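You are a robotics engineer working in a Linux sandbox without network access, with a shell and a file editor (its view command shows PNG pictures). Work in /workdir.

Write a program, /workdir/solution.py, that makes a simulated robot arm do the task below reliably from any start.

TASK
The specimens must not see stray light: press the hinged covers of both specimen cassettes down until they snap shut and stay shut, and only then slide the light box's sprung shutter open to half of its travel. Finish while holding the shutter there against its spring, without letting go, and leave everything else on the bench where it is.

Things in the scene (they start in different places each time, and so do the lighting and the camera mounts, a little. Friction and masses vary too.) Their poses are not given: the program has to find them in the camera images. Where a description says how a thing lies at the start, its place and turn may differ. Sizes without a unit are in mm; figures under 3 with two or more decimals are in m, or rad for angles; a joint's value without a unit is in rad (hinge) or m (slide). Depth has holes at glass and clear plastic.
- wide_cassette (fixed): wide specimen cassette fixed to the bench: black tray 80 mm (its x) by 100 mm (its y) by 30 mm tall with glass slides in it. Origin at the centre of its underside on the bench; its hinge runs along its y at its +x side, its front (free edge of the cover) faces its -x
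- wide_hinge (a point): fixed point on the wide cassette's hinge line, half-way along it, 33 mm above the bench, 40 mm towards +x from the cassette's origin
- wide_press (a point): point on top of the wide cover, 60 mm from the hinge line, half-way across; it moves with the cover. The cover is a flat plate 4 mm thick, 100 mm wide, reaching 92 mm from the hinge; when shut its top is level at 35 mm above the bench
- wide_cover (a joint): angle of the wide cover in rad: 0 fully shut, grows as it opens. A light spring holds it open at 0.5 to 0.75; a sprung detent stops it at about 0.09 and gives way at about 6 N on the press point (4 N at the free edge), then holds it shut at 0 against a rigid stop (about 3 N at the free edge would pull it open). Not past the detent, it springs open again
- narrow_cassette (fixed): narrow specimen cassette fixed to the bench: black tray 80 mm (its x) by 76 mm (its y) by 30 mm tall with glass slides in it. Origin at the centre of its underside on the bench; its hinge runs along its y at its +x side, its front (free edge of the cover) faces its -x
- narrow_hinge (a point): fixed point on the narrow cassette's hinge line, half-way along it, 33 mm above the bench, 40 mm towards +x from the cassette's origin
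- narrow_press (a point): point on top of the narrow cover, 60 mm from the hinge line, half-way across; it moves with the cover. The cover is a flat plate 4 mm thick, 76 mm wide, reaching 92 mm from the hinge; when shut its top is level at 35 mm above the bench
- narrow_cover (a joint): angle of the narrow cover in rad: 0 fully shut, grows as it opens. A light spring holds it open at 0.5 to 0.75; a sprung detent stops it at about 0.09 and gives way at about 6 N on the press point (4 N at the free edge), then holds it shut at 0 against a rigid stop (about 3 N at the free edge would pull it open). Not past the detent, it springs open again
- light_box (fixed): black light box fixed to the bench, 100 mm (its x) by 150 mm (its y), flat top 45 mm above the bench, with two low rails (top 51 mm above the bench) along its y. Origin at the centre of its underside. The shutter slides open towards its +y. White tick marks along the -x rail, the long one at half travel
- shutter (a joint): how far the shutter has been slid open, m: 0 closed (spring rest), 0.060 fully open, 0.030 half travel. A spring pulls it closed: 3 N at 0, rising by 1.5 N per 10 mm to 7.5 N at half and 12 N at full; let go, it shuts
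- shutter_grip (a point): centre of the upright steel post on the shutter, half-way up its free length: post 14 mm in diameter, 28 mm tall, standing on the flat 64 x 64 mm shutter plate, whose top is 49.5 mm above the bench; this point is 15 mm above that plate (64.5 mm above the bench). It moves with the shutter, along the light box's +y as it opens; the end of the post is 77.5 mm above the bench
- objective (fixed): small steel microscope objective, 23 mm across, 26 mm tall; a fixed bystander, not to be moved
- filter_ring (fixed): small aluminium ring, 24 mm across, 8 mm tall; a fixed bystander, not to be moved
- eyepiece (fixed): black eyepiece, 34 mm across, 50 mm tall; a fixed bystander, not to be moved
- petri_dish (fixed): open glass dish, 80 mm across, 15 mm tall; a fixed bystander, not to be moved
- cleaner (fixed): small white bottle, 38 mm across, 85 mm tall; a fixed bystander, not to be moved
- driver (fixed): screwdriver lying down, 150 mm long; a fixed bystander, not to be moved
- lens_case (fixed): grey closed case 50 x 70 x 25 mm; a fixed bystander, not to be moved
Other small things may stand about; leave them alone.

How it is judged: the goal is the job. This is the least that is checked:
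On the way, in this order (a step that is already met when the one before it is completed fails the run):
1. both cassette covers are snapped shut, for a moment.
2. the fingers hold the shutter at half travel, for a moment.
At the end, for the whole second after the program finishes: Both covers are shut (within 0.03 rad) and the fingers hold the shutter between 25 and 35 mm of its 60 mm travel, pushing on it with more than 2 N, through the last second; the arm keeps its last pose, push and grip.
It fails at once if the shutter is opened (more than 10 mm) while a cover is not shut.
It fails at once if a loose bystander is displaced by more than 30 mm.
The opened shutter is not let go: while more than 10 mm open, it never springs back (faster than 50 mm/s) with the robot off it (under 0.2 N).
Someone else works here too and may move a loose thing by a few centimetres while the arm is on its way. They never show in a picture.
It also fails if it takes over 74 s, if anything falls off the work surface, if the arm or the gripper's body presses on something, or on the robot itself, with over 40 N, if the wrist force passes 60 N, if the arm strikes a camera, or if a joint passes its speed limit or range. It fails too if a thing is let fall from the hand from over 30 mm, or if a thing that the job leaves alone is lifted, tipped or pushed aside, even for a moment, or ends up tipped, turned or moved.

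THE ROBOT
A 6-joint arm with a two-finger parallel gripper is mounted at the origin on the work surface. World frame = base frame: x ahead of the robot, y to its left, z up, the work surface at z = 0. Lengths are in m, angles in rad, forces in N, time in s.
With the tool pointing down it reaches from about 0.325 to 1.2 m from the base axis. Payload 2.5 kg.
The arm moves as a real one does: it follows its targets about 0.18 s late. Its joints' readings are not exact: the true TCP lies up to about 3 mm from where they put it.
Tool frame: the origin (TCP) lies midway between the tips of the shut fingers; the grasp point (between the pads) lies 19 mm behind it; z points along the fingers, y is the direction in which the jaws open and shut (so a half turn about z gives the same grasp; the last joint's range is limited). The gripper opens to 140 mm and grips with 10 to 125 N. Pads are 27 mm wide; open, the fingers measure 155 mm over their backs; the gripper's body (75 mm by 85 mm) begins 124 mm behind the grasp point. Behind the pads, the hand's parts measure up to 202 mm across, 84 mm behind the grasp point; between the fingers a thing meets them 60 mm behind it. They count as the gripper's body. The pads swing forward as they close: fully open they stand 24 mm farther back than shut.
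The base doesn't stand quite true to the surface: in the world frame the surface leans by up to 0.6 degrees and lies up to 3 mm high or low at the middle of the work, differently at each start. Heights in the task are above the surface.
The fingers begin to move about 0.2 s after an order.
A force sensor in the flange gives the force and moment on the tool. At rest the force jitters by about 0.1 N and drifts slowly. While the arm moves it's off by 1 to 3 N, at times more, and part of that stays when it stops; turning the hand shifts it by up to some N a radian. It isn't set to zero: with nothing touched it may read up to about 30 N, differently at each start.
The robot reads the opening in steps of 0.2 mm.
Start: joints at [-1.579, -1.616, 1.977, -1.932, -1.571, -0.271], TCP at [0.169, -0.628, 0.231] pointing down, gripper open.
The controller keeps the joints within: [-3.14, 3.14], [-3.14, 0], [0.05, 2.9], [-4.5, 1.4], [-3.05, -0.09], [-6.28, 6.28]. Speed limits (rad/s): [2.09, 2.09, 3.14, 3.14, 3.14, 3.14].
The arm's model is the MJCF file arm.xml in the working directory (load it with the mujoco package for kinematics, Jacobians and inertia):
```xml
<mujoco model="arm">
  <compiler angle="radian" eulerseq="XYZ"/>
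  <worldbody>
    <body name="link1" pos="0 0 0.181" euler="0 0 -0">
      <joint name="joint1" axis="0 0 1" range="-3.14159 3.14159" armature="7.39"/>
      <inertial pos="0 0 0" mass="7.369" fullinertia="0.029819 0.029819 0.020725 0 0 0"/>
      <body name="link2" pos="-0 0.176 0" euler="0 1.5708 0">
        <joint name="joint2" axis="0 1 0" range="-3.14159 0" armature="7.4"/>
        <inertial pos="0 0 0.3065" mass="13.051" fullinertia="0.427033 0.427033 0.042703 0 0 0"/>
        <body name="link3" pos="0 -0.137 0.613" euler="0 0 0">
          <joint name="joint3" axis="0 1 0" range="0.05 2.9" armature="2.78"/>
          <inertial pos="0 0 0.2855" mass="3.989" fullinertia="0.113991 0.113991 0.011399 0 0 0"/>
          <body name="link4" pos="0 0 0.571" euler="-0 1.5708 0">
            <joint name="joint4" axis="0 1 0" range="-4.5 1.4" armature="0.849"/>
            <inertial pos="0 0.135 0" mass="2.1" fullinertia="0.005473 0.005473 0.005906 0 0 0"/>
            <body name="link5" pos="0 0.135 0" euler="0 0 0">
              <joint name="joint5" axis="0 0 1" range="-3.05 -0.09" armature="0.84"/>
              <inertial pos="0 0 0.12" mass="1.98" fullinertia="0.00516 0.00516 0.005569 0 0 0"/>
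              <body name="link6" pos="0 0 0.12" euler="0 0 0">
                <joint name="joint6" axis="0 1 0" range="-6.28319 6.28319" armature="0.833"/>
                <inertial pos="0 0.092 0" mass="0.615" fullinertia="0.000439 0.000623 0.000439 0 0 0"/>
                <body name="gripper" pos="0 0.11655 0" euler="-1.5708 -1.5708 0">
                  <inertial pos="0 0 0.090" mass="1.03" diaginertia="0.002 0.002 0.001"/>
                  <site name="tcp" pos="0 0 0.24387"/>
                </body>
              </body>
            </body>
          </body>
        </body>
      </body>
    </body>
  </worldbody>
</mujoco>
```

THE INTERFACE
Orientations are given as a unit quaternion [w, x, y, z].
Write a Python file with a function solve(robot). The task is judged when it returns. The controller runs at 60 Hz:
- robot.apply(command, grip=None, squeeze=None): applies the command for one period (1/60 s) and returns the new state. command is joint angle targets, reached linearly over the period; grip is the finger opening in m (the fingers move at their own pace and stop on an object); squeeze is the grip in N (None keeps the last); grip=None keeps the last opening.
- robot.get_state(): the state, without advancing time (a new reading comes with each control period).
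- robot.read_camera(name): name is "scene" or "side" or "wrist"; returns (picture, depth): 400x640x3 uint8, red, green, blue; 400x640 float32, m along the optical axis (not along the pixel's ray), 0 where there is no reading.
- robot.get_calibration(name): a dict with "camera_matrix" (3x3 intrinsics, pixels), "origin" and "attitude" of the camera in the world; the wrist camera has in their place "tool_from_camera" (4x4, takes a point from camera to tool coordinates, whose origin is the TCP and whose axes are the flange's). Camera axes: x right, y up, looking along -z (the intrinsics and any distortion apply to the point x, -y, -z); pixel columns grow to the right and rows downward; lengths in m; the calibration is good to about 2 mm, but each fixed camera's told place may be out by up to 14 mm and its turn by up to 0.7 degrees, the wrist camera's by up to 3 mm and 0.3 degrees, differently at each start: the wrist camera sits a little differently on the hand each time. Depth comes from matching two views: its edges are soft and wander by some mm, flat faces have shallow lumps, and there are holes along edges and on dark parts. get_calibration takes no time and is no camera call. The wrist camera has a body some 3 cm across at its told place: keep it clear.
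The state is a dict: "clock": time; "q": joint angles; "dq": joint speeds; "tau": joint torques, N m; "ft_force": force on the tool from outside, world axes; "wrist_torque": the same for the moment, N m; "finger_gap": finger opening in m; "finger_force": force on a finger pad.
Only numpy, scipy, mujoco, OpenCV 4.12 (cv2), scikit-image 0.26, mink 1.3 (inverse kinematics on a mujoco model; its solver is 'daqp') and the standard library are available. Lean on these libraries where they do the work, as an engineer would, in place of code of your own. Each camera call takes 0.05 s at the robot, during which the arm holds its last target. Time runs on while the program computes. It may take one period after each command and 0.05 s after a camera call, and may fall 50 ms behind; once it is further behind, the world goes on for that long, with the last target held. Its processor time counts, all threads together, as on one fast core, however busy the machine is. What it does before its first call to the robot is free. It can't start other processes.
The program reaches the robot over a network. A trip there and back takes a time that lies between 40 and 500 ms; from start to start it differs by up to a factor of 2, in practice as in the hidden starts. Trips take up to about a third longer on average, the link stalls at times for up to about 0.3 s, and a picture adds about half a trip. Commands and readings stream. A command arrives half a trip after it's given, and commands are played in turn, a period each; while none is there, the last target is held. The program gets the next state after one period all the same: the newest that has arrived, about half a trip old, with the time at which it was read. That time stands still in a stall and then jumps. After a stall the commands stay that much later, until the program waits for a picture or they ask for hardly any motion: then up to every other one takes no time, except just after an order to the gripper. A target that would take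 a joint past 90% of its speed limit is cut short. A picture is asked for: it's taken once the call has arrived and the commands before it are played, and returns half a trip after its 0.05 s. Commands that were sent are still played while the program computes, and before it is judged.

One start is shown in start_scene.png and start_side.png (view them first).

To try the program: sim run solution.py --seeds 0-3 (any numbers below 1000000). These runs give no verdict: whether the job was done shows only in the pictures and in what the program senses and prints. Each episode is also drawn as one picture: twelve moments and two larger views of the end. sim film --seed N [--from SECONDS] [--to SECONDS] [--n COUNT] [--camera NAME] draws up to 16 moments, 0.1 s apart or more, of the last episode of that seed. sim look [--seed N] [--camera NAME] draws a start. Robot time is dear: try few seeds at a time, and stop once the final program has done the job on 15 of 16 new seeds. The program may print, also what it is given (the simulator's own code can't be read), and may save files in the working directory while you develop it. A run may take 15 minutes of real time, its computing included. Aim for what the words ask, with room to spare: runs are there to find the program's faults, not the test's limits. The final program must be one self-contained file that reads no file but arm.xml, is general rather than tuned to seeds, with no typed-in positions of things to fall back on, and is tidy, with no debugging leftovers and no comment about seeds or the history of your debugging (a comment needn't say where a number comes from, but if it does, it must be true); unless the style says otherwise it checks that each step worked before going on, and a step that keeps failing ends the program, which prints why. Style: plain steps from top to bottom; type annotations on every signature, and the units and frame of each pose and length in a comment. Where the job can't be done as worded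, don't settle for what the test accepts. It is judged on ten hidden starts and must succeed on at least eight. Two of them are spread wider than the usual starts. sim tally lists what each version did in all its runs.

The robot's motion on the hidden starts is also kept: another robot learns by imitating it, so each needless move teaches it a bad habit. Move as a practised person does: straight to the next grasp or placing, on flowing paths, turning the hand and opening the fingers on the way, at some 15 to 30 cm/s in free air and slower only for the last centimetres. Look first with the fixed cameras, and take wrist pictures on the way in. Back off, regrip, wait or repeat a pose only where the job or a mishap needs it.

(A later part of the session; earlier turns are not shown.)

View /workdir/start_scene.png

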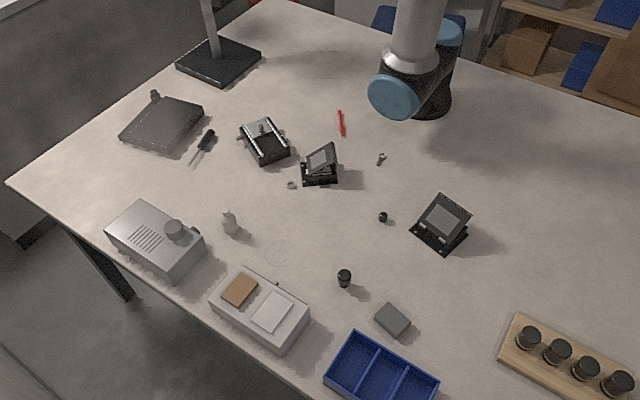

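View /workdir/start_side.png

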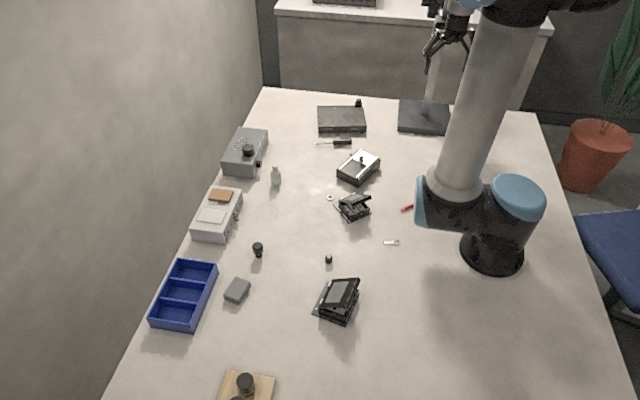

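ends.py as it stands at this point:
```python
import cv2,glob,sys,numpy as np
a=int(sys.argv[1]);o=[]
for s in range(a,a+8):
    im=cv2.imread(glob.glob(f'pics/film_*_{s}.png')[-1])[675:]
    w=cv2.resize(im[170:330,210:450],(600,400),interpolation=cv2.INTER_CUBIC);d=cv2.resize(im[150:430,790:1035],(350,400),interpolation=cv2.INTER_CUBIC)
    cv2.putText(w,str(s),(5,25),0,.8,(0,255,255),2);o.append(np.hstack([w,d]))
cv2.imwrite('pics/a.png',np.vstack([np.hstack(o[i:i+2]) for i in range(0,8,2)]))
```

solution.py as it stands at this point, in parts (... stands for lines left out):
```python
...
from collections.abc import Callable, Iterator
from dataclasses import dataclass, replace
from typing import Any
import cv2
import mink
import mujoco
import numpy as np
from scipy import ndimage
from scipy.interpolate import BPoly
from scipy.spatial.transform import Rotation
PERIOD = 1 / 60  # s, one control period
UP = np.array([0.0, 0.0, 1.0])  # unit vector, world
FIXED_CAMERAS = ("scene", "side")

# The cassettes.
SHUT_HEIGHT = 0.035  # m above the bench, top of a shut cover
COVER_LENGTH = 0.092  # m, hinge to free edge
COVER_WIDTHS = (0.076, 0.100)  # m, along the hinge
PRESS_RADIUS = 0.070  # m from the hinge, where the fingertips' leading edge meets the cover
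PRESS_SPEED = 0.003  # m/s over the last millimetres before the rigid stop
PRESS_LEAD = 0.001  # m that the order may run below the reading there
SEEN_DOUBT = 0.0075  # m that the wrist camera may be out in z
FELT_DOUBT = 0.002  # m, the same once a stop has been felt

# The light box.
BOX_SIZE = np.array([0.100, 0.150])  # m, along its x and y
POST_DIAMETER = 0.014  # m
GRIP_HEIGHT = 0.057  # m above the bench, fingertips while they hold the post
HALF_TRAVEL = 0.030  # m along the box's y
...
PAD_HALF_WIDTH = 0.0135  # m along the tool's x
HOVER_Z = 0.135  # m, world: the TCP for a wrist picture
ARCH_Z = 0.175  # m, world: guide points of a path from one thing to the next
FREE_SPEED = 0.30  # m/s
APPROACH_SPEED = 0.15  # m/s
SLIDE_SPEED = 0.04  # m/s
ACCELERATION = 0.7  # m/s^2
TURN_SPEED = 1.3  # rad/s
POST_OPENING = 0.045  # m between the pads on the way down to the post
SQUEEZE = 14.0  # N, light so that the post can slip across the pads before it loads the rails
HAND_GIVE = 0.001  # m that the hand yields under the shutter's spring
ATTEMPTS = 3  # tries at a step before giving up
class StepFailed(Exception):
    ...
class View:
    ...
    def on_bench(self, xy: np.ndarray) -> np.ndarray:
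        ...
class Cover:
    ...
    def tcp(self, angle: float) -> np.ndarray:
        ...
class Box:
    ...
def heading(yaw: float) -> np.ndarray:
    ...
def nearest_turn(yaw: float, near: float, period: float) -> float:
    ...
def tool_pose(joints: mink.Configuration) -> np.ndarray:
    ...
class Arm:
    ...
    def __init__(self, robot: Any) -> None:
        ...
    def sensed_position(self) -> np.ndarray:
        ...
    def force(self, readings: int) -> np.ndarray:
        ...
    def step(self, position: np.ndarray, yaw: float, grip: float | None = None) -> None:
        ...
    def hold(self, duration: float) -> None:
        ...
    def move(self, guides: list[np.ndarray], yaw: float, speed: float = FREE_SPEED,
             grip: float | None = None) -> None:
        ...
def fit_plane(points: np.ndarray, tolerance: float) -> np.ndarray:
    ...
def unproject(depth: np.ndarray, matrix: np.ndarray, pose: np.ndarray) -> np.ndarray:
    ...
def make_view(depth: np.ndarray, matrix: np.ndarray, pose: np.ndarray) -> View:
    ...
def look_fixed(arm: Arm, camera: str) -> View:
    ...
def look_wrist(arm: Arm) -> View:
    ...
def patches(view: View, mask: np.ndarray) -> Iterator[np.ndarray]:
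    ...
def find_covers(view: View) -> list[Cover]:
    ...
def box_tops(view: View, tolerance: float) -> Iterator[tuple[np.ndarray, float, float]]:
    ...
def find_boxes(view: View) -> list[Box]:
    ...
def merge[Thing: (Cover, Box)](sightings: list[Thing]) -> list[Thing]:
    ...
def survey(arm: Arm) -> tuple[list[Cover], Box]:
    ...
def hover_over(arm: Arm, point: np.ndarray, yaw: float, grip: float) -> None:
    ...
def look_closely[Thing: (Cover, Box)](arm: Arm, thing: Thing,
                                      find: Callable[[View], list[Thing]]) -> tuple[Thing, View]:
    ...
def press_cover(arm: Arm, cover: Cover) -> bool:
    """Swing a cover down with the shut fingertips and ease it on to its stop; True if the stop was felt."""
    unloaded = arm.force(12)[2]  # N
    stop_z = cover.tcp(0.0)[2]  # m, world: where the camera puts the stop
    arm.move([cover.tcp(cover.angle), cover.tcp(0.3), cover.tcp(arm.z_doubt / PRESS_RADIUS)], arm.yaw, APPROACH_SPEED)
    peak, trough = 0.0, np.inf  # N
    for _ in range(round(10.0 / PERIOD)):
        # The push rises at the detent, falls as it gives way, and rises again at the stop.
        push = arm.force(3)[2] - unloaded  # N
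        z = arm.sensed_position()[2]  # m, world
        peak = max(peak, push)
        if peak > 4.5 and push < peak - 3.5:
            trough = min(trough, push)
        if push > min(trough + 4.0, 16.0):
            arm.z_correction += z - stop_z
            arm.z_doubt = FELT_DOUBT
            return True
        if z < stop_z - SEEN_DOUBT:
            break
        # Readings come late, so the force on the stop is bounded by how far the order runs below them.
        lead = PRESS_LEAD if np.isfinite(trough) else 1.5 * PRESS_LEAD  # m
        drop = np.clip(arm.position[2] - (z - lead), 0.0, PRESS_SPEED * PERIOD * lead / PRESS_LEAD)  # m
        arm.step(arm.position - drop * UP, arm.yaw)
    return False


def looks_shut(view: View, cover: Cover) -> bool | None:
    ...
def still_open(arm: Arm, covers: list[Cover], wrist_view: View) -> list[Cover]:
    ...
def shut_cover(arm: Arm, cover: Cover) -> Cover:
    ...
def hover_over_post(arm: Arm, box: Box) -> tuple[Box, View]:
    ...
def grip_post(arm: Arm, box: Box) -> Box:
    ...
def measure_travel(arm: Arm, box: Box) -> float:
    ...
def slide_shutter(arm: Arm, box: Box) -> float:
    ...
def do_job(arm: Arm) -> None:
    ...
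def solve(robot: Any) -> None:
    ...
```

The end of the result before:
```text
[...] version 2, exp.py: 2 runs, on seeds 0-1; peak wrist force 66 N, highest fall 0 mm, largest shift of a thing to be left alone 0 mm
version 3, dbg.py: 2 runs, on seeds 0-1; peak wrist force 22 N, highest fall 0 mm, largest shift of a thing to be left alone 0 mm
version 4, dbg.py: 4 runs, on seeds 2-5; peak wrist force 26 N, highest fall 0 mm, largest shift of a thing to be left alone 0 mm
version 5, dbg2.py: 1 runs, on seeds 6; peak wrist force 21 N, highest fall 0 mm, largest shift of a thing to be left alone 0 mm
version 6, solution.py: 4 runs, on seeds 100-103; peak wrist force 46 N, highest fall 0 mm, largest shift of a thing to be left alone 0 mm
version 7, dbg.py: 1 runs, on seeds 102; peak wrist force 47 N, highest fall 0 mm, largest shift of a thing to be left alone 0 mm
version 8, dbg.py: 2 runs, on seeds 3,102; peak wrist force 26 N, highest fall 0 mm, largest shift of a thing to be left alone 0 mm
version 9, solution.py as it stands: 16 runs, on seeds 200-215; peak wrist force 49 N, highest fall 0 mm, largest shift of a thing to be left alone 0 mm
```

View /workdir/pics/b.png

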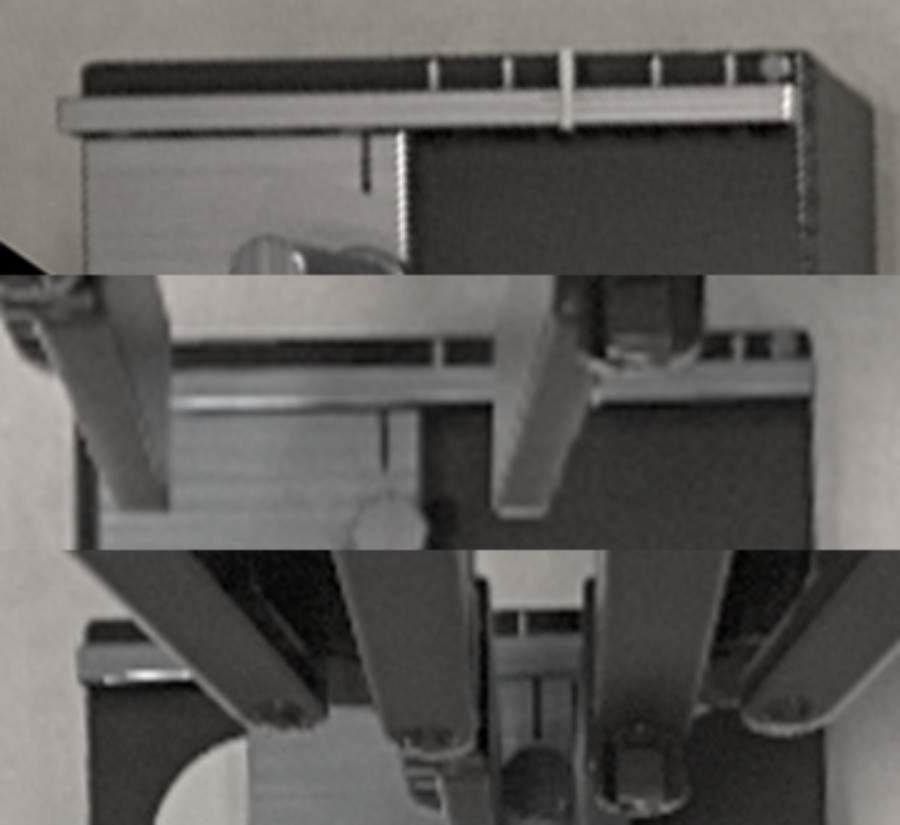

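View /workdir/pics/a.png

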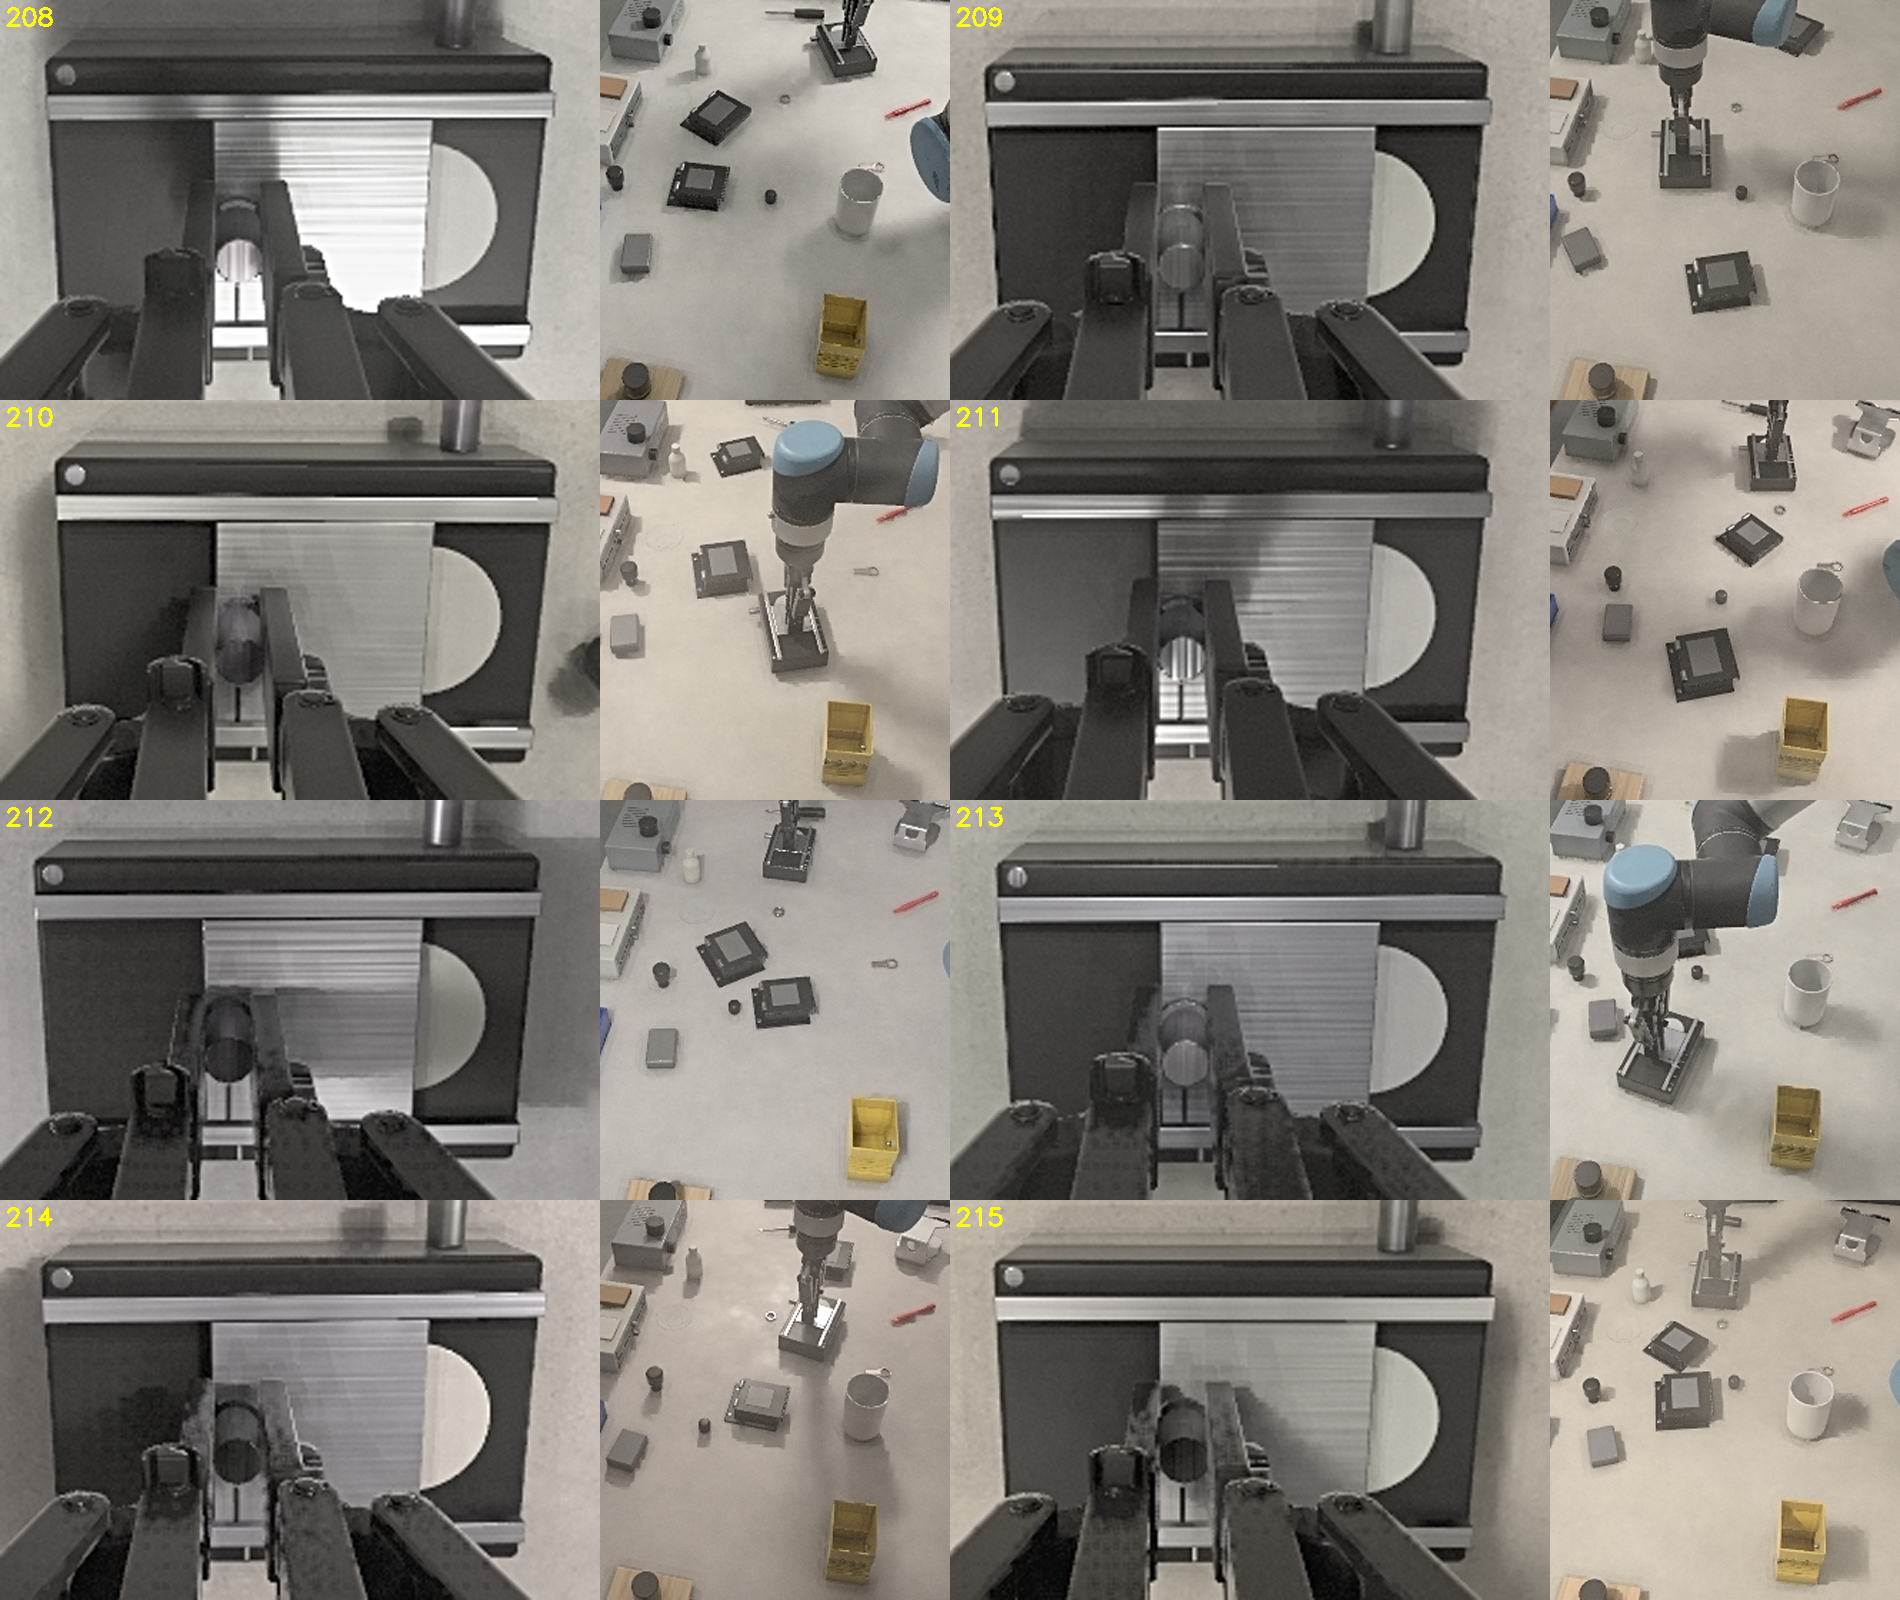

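```bash
cd /workdir; sim run dbg.py --seeds 211; python t5.py 1 v
```

```text
seed 211: ran (18.4 s, 0.24 s of it while the program computed)
  peaks (forces smoothed over 0.04 s; joint_speed as a share of its limit): {'wrist_N': 48.08, 'joint_speed': 0.44}
  printed:
    Both covers are shut; holding the shutter 30.3 mm open.
    key 9331
seed 211 drawn, picture: /workdir/pics/film_39_211.png
1 run
data/run_9331.pkl [('scene', 0.1), ('side', 0.3), ('wrist', 4.7), ('wrist', 9.8), ('wrist', 14.1), ('scene', 14.3), ('wrist', 17.0)]
  cover [ 0.5481  0.3041 -0.0037] yaw 0.39 ang 0.58 mis 0.008 zmin 2.6 Fz there 12.6 |F|max 14.0, t(<7mm) 1.90
    104.2:0 103.9:1 103.8:-0 103.8:0 103.7:0 103.3:1 102.4:0 100.2:1 96.3:0 91.0:1 84.9:-0 80.4:0 73.4:0 63.8:0 56.5:0 50.3:1 41.6:3 35.5:1 27.1:-0 22.6:-0 16.3:1 12.2:-0 10.2:1 9.1:1 8.5:0 8.1:2 7.9:4 7.8:4 7.7:5 7.5:7 7.4:8 7.2:9 7.0:8 6.8:8 6.6:7 6.3:7 6.1:6 5.9:5 5.6:5 5.3:4 5.2:3 4.9:3 4.7:2 4.5:1 4.4:1 4.3:2 4.1:2 4.0:1 4.0:1 3.7:1 3.6:0 3.5:0 3.3:-0 3.2:-0 3.1:0 2.9:-0 2.8:4 2.7:6 2.6:9 2.6:13 2.6:13 2.6:13 2.6:13 2.6:13 2.6:13 2.6:11
  cover [ 0.4998 -0.0429 -0.0051] yaw -0.63 ang 0.54 mis 0.006 zmin 2.3 Fz there 43.8 |F|max 49.8, t(<7mm) 1.30
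    105.4:0 105.3:0 105.2:0 105.2:0 105.1:0 104.8:1 103.7:2 100.6:2 96.3:1 90.9:1 84.9:1 79.5:1 73.8:2 64.4:2 57.1:0 52.3:1 43.7:-1 35.1:0 27.8:0 21.0:0 15.2:-0 12.2:0 8.7:0 8.7:0 8.7:0 8.7:0 5.3:3 5.1:3 5.0:3 4.9:2 4.9:2 4.8:2 4.7:2 4.5:1 4.3:2 4.1:1 4.0:1 3.7:0 3.5:-0 3.2:0 3.1:5 2.9:12 2.8:17 2.7:23 2.6:29 2.5:35 2.4:40 2.3:44 2.3:41 2.7:22 3.6:-1 6.1:-2 10.5:-1 17.3:-1
  box [ 0.4604 -0.2558 -0.0045] yaw 1.778 toc 0.0129 mis 0.021 Fend [-7.5 -0.1 -6.4] Fmax [8.  2.6 6.7] gap 0.012672
     14.3417 [ -5.  -15.8 139.5] [-0.4 -0.1 -0. ] 0.045056 0.0
     14.4667 [ -5.  -15.8 139.5] [-0.6  0.1 -0.3] 0.045056 0.0
     14.6083 [ -4.9 -15.4 138.9] [-0.5 -0.6  0.8] 0.045056 0.0
     14.7333 [ -3.7 -12.  132.1] [ 0.2 -0.2  1.5] 0.045056 0.0
     14.875 [ -1.1  -6.1 115.7] [-0.2  0.8  0. ] 0.045056 0.0
     15.0083 [ 0.7 -2.1 96.9] [-1.9 -0.1  0.5] 0.045056 0.0
     15.1417 [ 1.6 -0.5 78.2] [-0.3 -0.8 -2. ] 0.045056 0.0
     15.2667 [ 2.1 -0.2 65.5] [-0.5  0.2 -1. ] 0.045056 0.0
     15.4 [ 2.1 -0.1 61. ] [-0.6 -0.1 -0.2] 0.045056 0.0
     15.5333 [ 2. -0. 60.] [-0.5 -0.   0.3] 0.016368 0.8
     15.6667 [ 1.6  0.  60.1] [-3.4 -1.5  2.3] 0.012672 17.4
     15.8083 [ 1.5  0.  60. ] [-3.2 -2.1  2.1] 0.012672 17.4
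     15.925 [ 1.6  0.  60. ] [-4.4 -1.9  1.6] 0.012672 17.3
     16.075 [ 3.7  0.  60.1] [-5.3 -2.   0.7] 0.012672 17.3
     16.2083 [ 8.1  0.  60.1] [-5.1 -2.1 -0.3] 0.012672 17.2
     16.325 [12.5  0.  60.2] [-6.  -1.1 -2.2] 0.012672 17.1
     16.475 [18.4 -0.  60.2] [-6.9 -1.  -3.5] 0.012672 17.0
     16.6 [23.3 -0.  60.3] [-7.5 -1.  -5. ] 0.012672 16.9
     16.7333 [27.9 -0.  60.3] [-8.  -0.2 -6.3] 0.012672 16.8
```

```bash
cd /workdir; cat > ed.py <<'E'
s=open('solution.py').read()
def rep(a,b):
    global s
    assert s.count(a)==1,a
    s=s.replace(a,b)
rep('''        if peak > 4.5 and push < peak - 3.5:
''','''        # A stall in the readings can hide the detent, so being surely below it counts as well.
        if (peak > 4.5 and push < peak - 3.5) or z + arm.z_doubt < stop_z + DETENT_RISE:
''')
rep("PRESS_LEAD if np.isfinite(trough) else","PRESS_LEAD if peak > 2.5 or np.isfinite(trough) else")
rep("PRESS_SPEED = ","DETENT_RISE = 0.004  # m above the stop at that radius, below which the detent has given way\nPRESS_SPEED = ")
open('solution.py','w').write(s)
E
python ed.py; for r in 211 300-303 304-307; do sim run solution.py --seeds $r | grep -v -e drawn -e printed: | sed 's/(forces.*limit)//'; done; python ends.py 300
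```

View /workdir/pics/a.png

```text
seed 211: ran (18.67 s, 0.23 s of it while the program computed)
  peaks : {'wrist_N': 21.93, 'joint_speed': 0.44}
    Both covers are shut; holding the shutter 29.3 mm open.
1 run
seed 300: ran (18.53 s, 0.18 s of it while the program computed)
  peaks : {'wrist_N': 22.25, 'joint_speed': 0.35}
    Both covers are shut; holding the shutter 30.1 mm open.
seed 301: ran (18.6 s, 0.23 s of it while the program computed)
  peaks : {'wrist_N': 18.82, 'joint_speed': 0.29}
    Both covers are shut; holding the shutter 30.0 mm open.
seed 302: ran (17.5 s, 0.23 s of it while the program computed)
  peaks : {'wrist_N': 18.52, 'joint_speed': 0.28}
    Both covers are shut; holding the shutter 30.4 mm open.
seed 303: ran (18.98 s, 0.19 s of it while the program computed)
  peaks : {'wrist_N': 20.1, 'joint_speed': 0.41}
    Both covers are shut; holding the shutter 30.0 mm open.
4 run
seed 304: ran (19.42 s, 0.19 s of it while the program computed)
  peaks : {'wrist_N': 23.58, 'joint_speed': 0.32}
    Both covers are shut; holding the shutter 30.1 mm open.
seed 305: ran (18.9 s, 0.12 s of it while the program computed)
  peaks : {'wrist_N': 23.73, 'joint_speed': 0.33}
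    Both covers are shut; holding the shutter 28.8 mm open.
seed 306: ran (17.59 s, 0.11 s of it while the program computed)
  peaks : {'wrist_N': 17.85, 'joint_speed': 0.33}
    Both covers are shut; holding the shutter 28.9 mm open.
seed 307: ran (17.87 s, 0.16 s of it while the program computed)
  peaks : {'wrist_N': 19.32, 'joint_speed': 0.31}
    Both covers are shut; holding the shutter 29.0 mm open.
4 run
```

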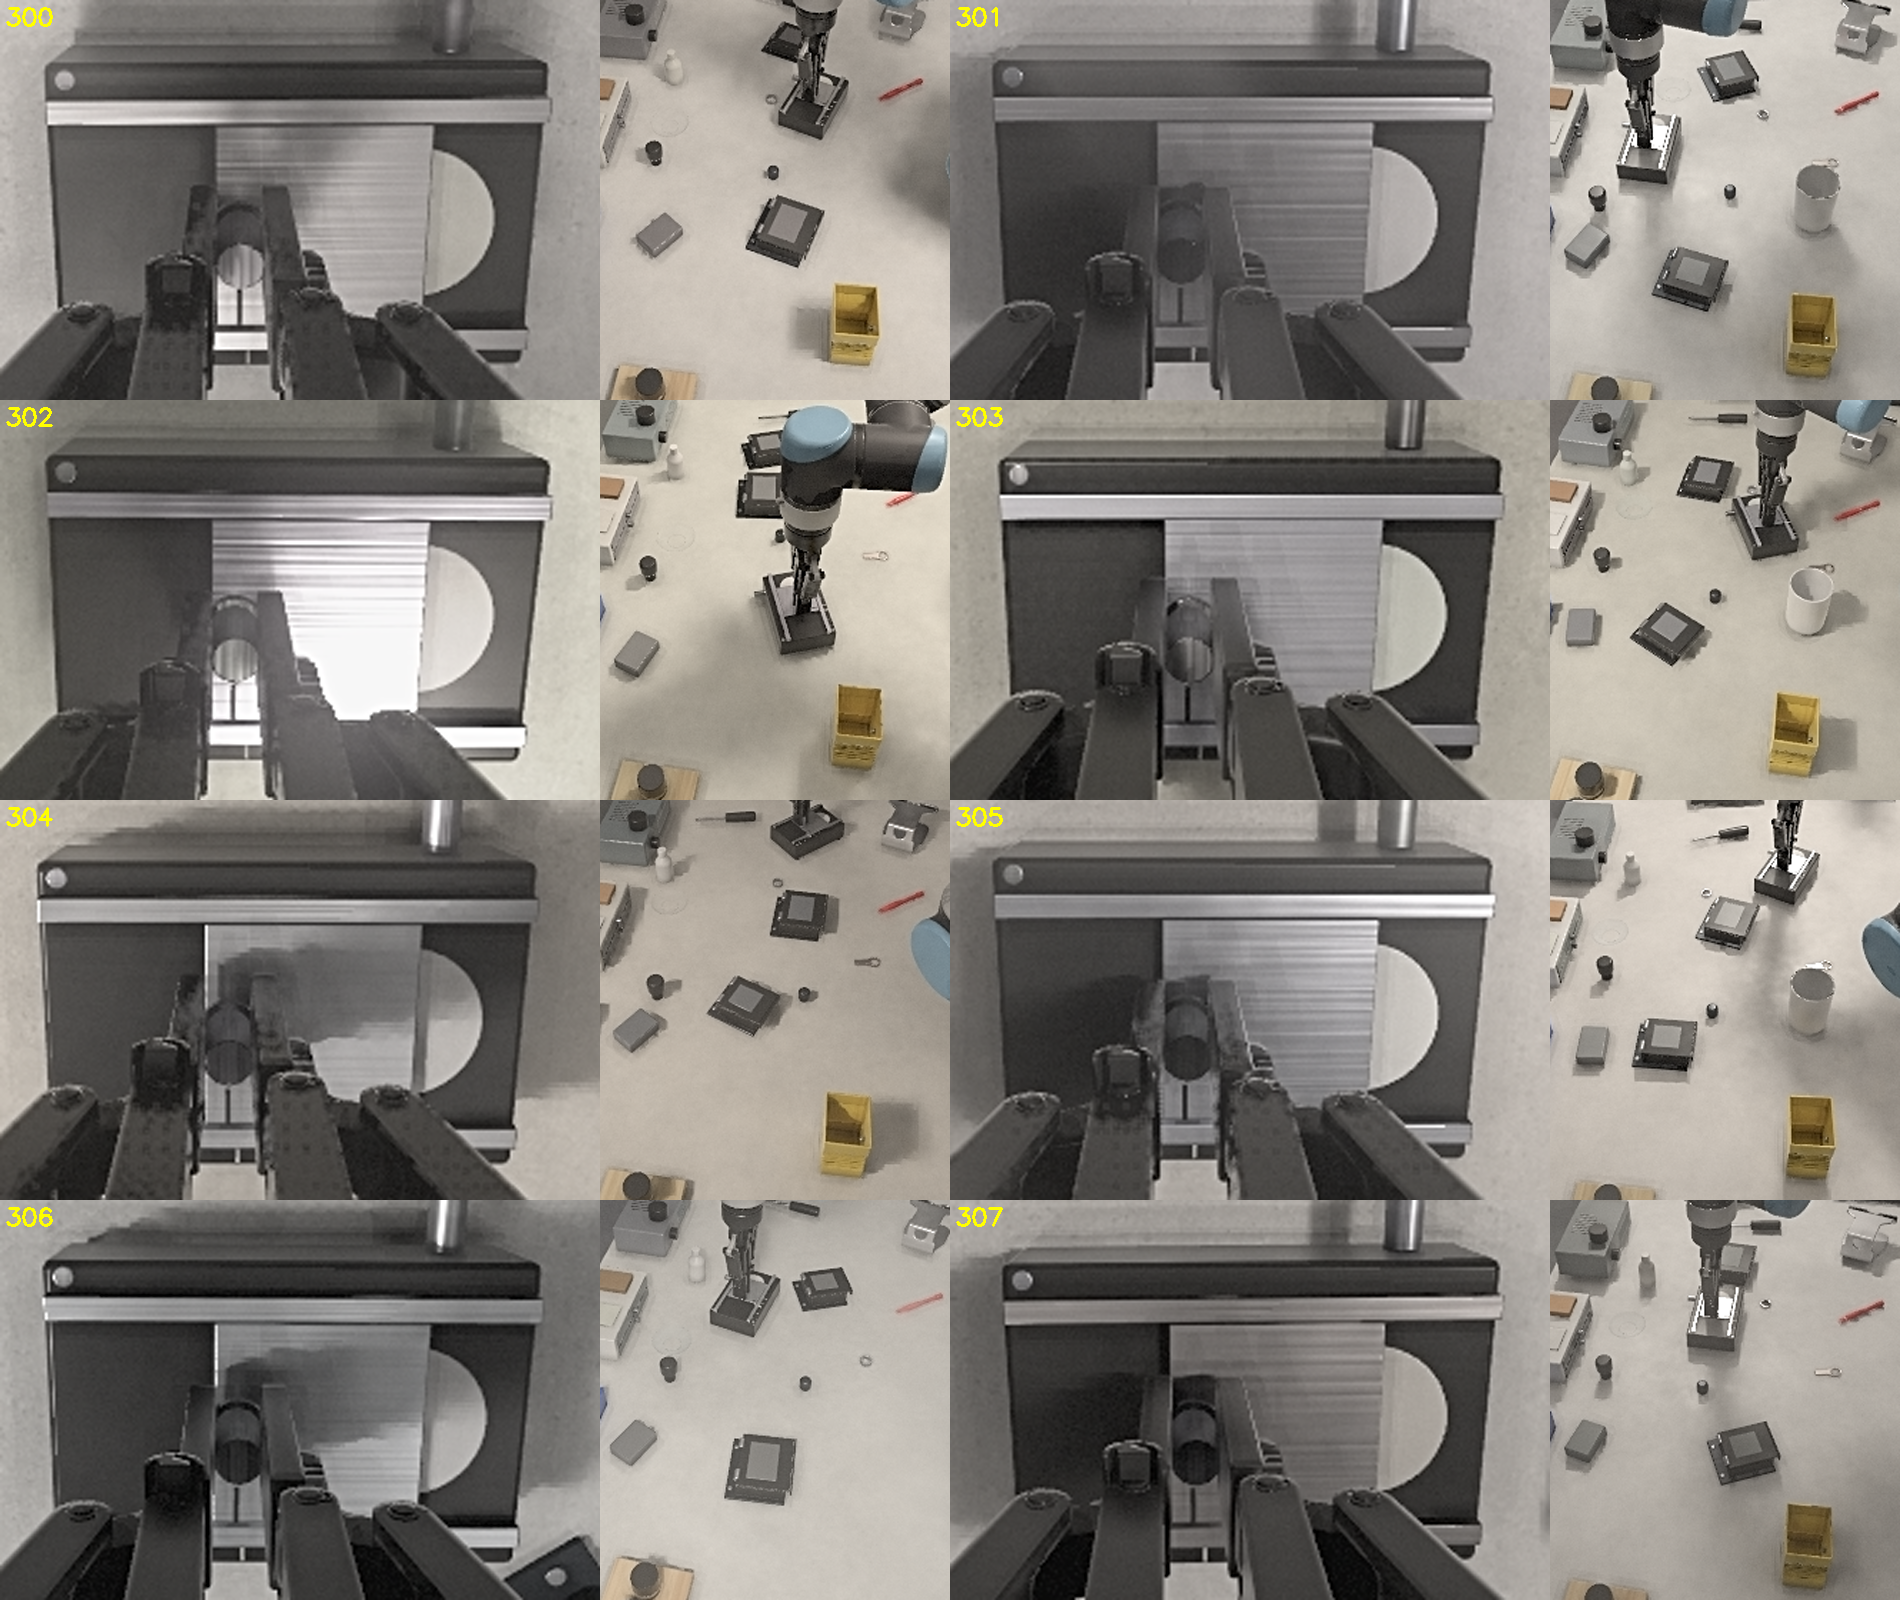

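```bash
cd /workdir; for r in 308-311 312-315; do sim run solution.py --seeds $r | grep -v -e drawn -e printed: | sed 's/(forces.*limit)//'; done; python ends.py 308; sim tally | tail -1; mkdir -p dev; mv cap.py v*.py t[0-9].py per.py lib.py ed.py ends.py exp.* dbg*.py wrap.txt data dev/; rm -rf __pycache__; ls
```

View /workdir/pics/a.png

```text
seed 308: ran (19.52 s, 0.23 s of it while the program computed)
  peaks : {'wrist_N': 25.61, 'joint_speed': 0.32}
    Both covers are shut; holding the shutter 30.4 mm open.
seed 309: ran (19.25 s, 0.17 s of it while the program computed)
  peaks : {'wrist_N': 20.99, 'joint_speed': 0.33}
    Both covers are shut; holding the shutter 28.1 mm open.
seed 310: ran (18.67 s, 0.12 s of it while the program computed)
  peaks : {'wrist_N': 23.55, 'joint_speed': 0.33}
    Both covers are shut; holding the shutter 29.4 mm open.
seed 311: ran (18.5 s, 0.17 s of it while the program computed)
  peaks : {'wrist_N': 18.78, 'joint_speed': 0.31}
    Both covers are shut; holding the shutter 30.6 mm open.
4 run
seed 312: ran (18.25 s, 0.19 s of it while the program computed)
  peaks : {'wrist_N': 22.01, 'joint_speed': 0.31}
    Both covers are shut; holding the shutter 29.2 mm open.
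seed 313: ran (18.4 s, 0.12 s of it while the program computed)
  peaks : {'wrist_N': 25.24, 'joint_speed': 0.41}
    Both covers are shut; holding the shutter 31.4 mm open.
seed 314: ran (17.12 s, 0.12 s of it while the program computed)
  peaks : {'wrist_N': 17.46, 'joint_speed': 0.37}
    Both covers are shut; holding the shutter 31.4 mm open.
seed 315: ran (19.04 s, 0.12 s of it while the program computed)
  peaks : {'wrist_N': 17.22, 'joint_speed': 0.37}
    Both covers are shut; holding the shutter 30.9 mm open.
4 run
version 10, solution.py as it stands: 17 runs, on seeds 211,300-315; peak wrist force 26 N, highest fall 0 mm, largest shift of a thing to be left alone 0 mm
arm.xml
dev
pics
solution.py
start_scene.png
start_side.png
```

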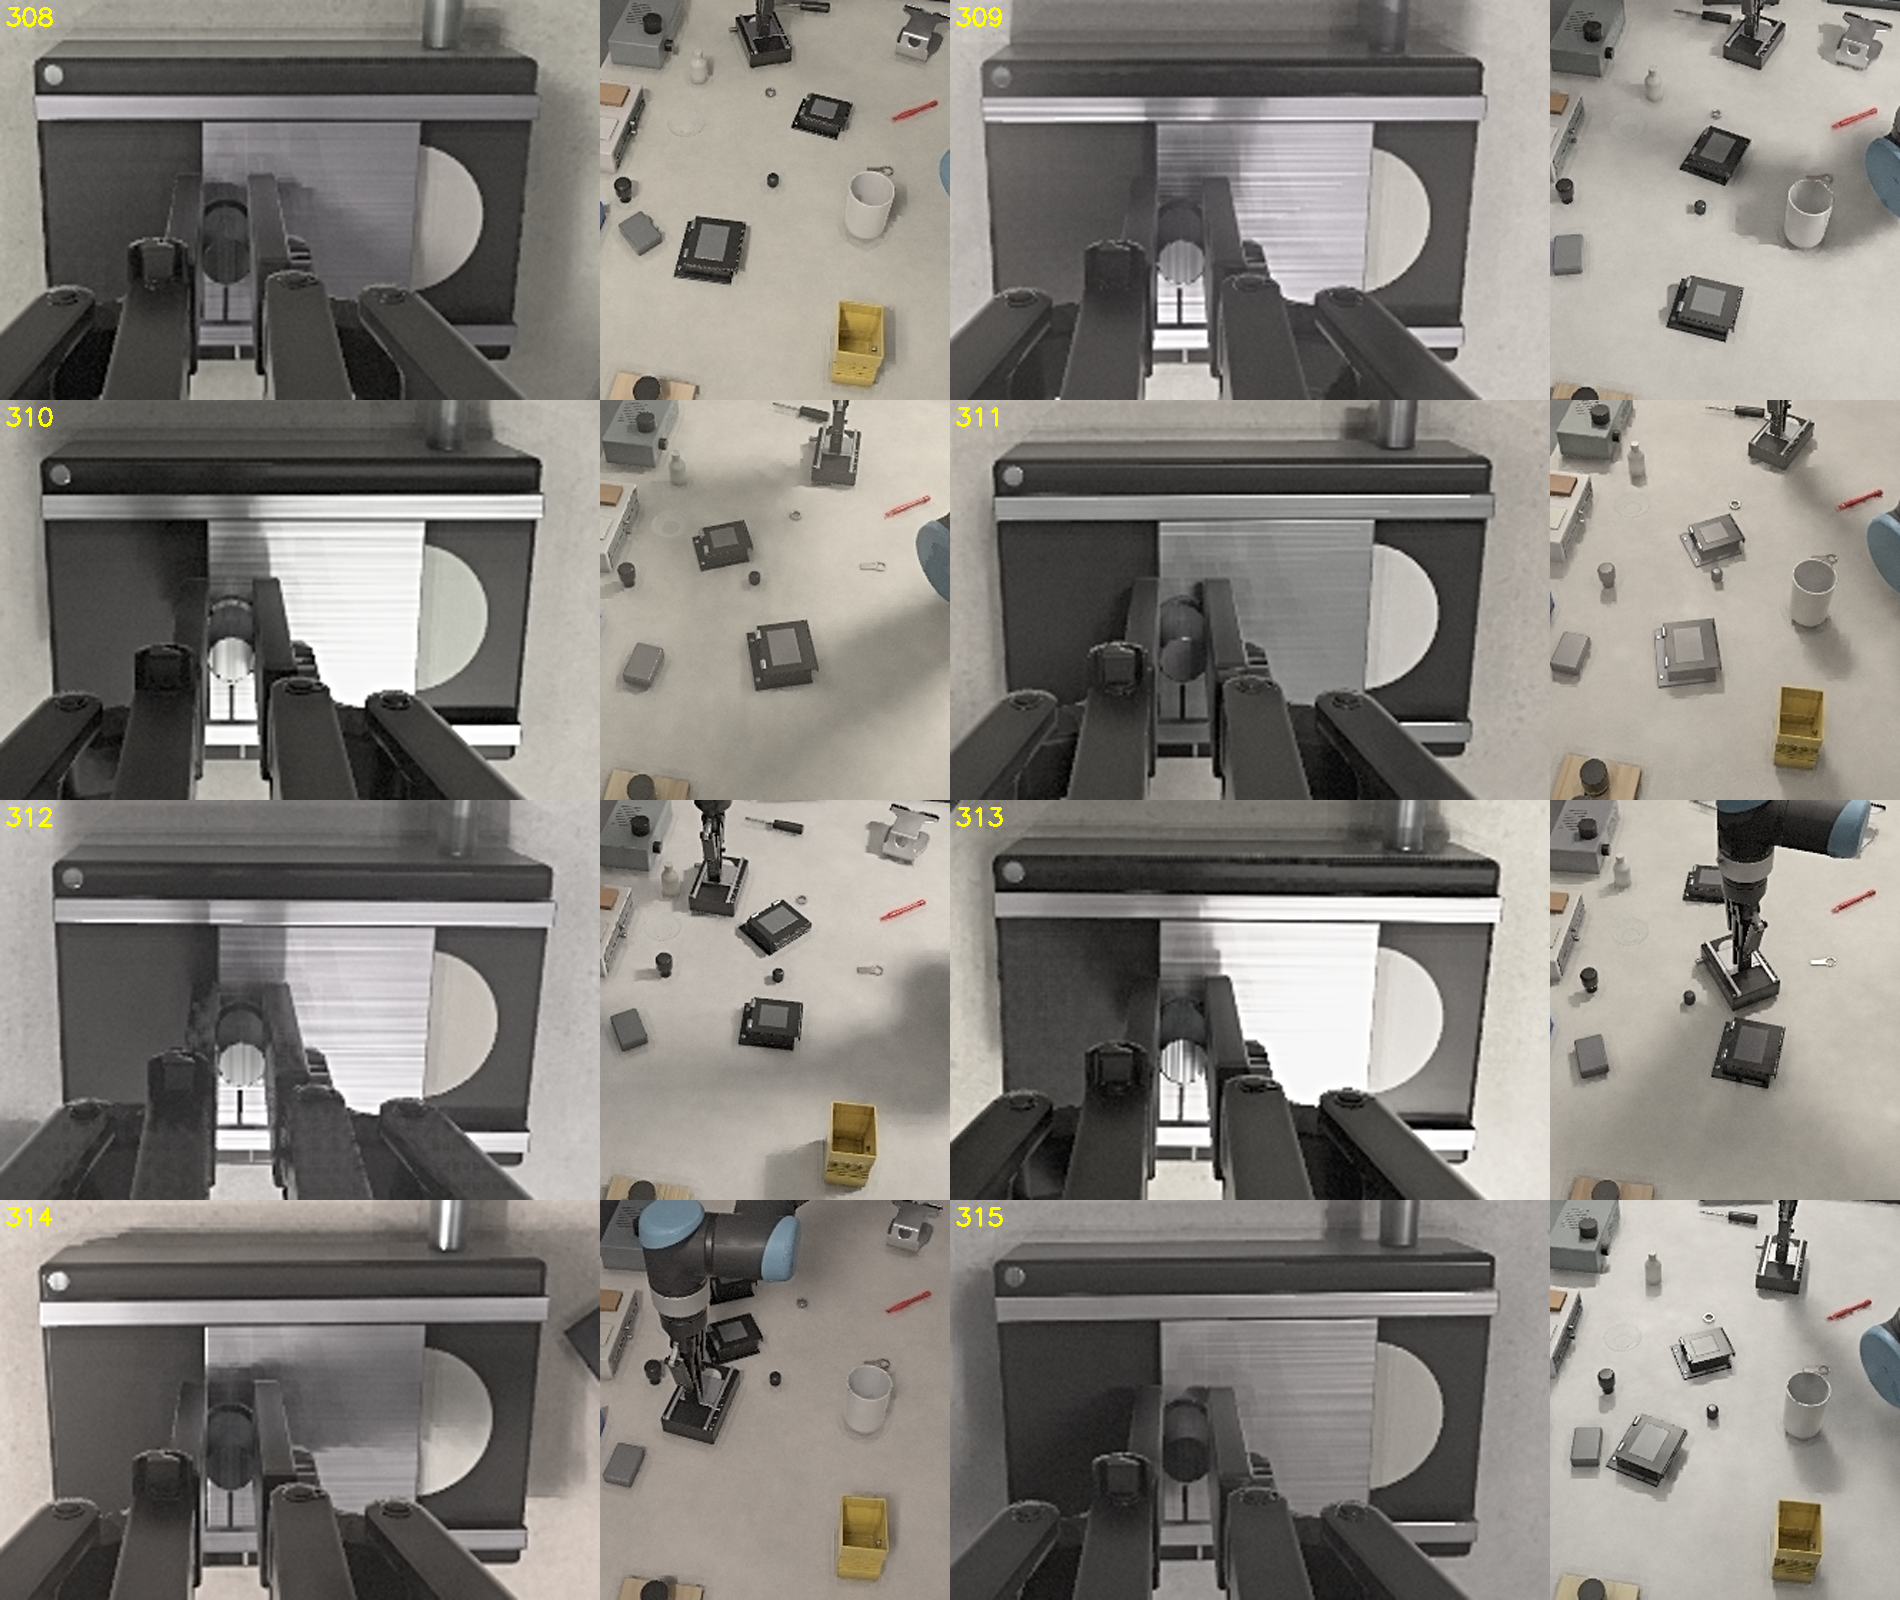

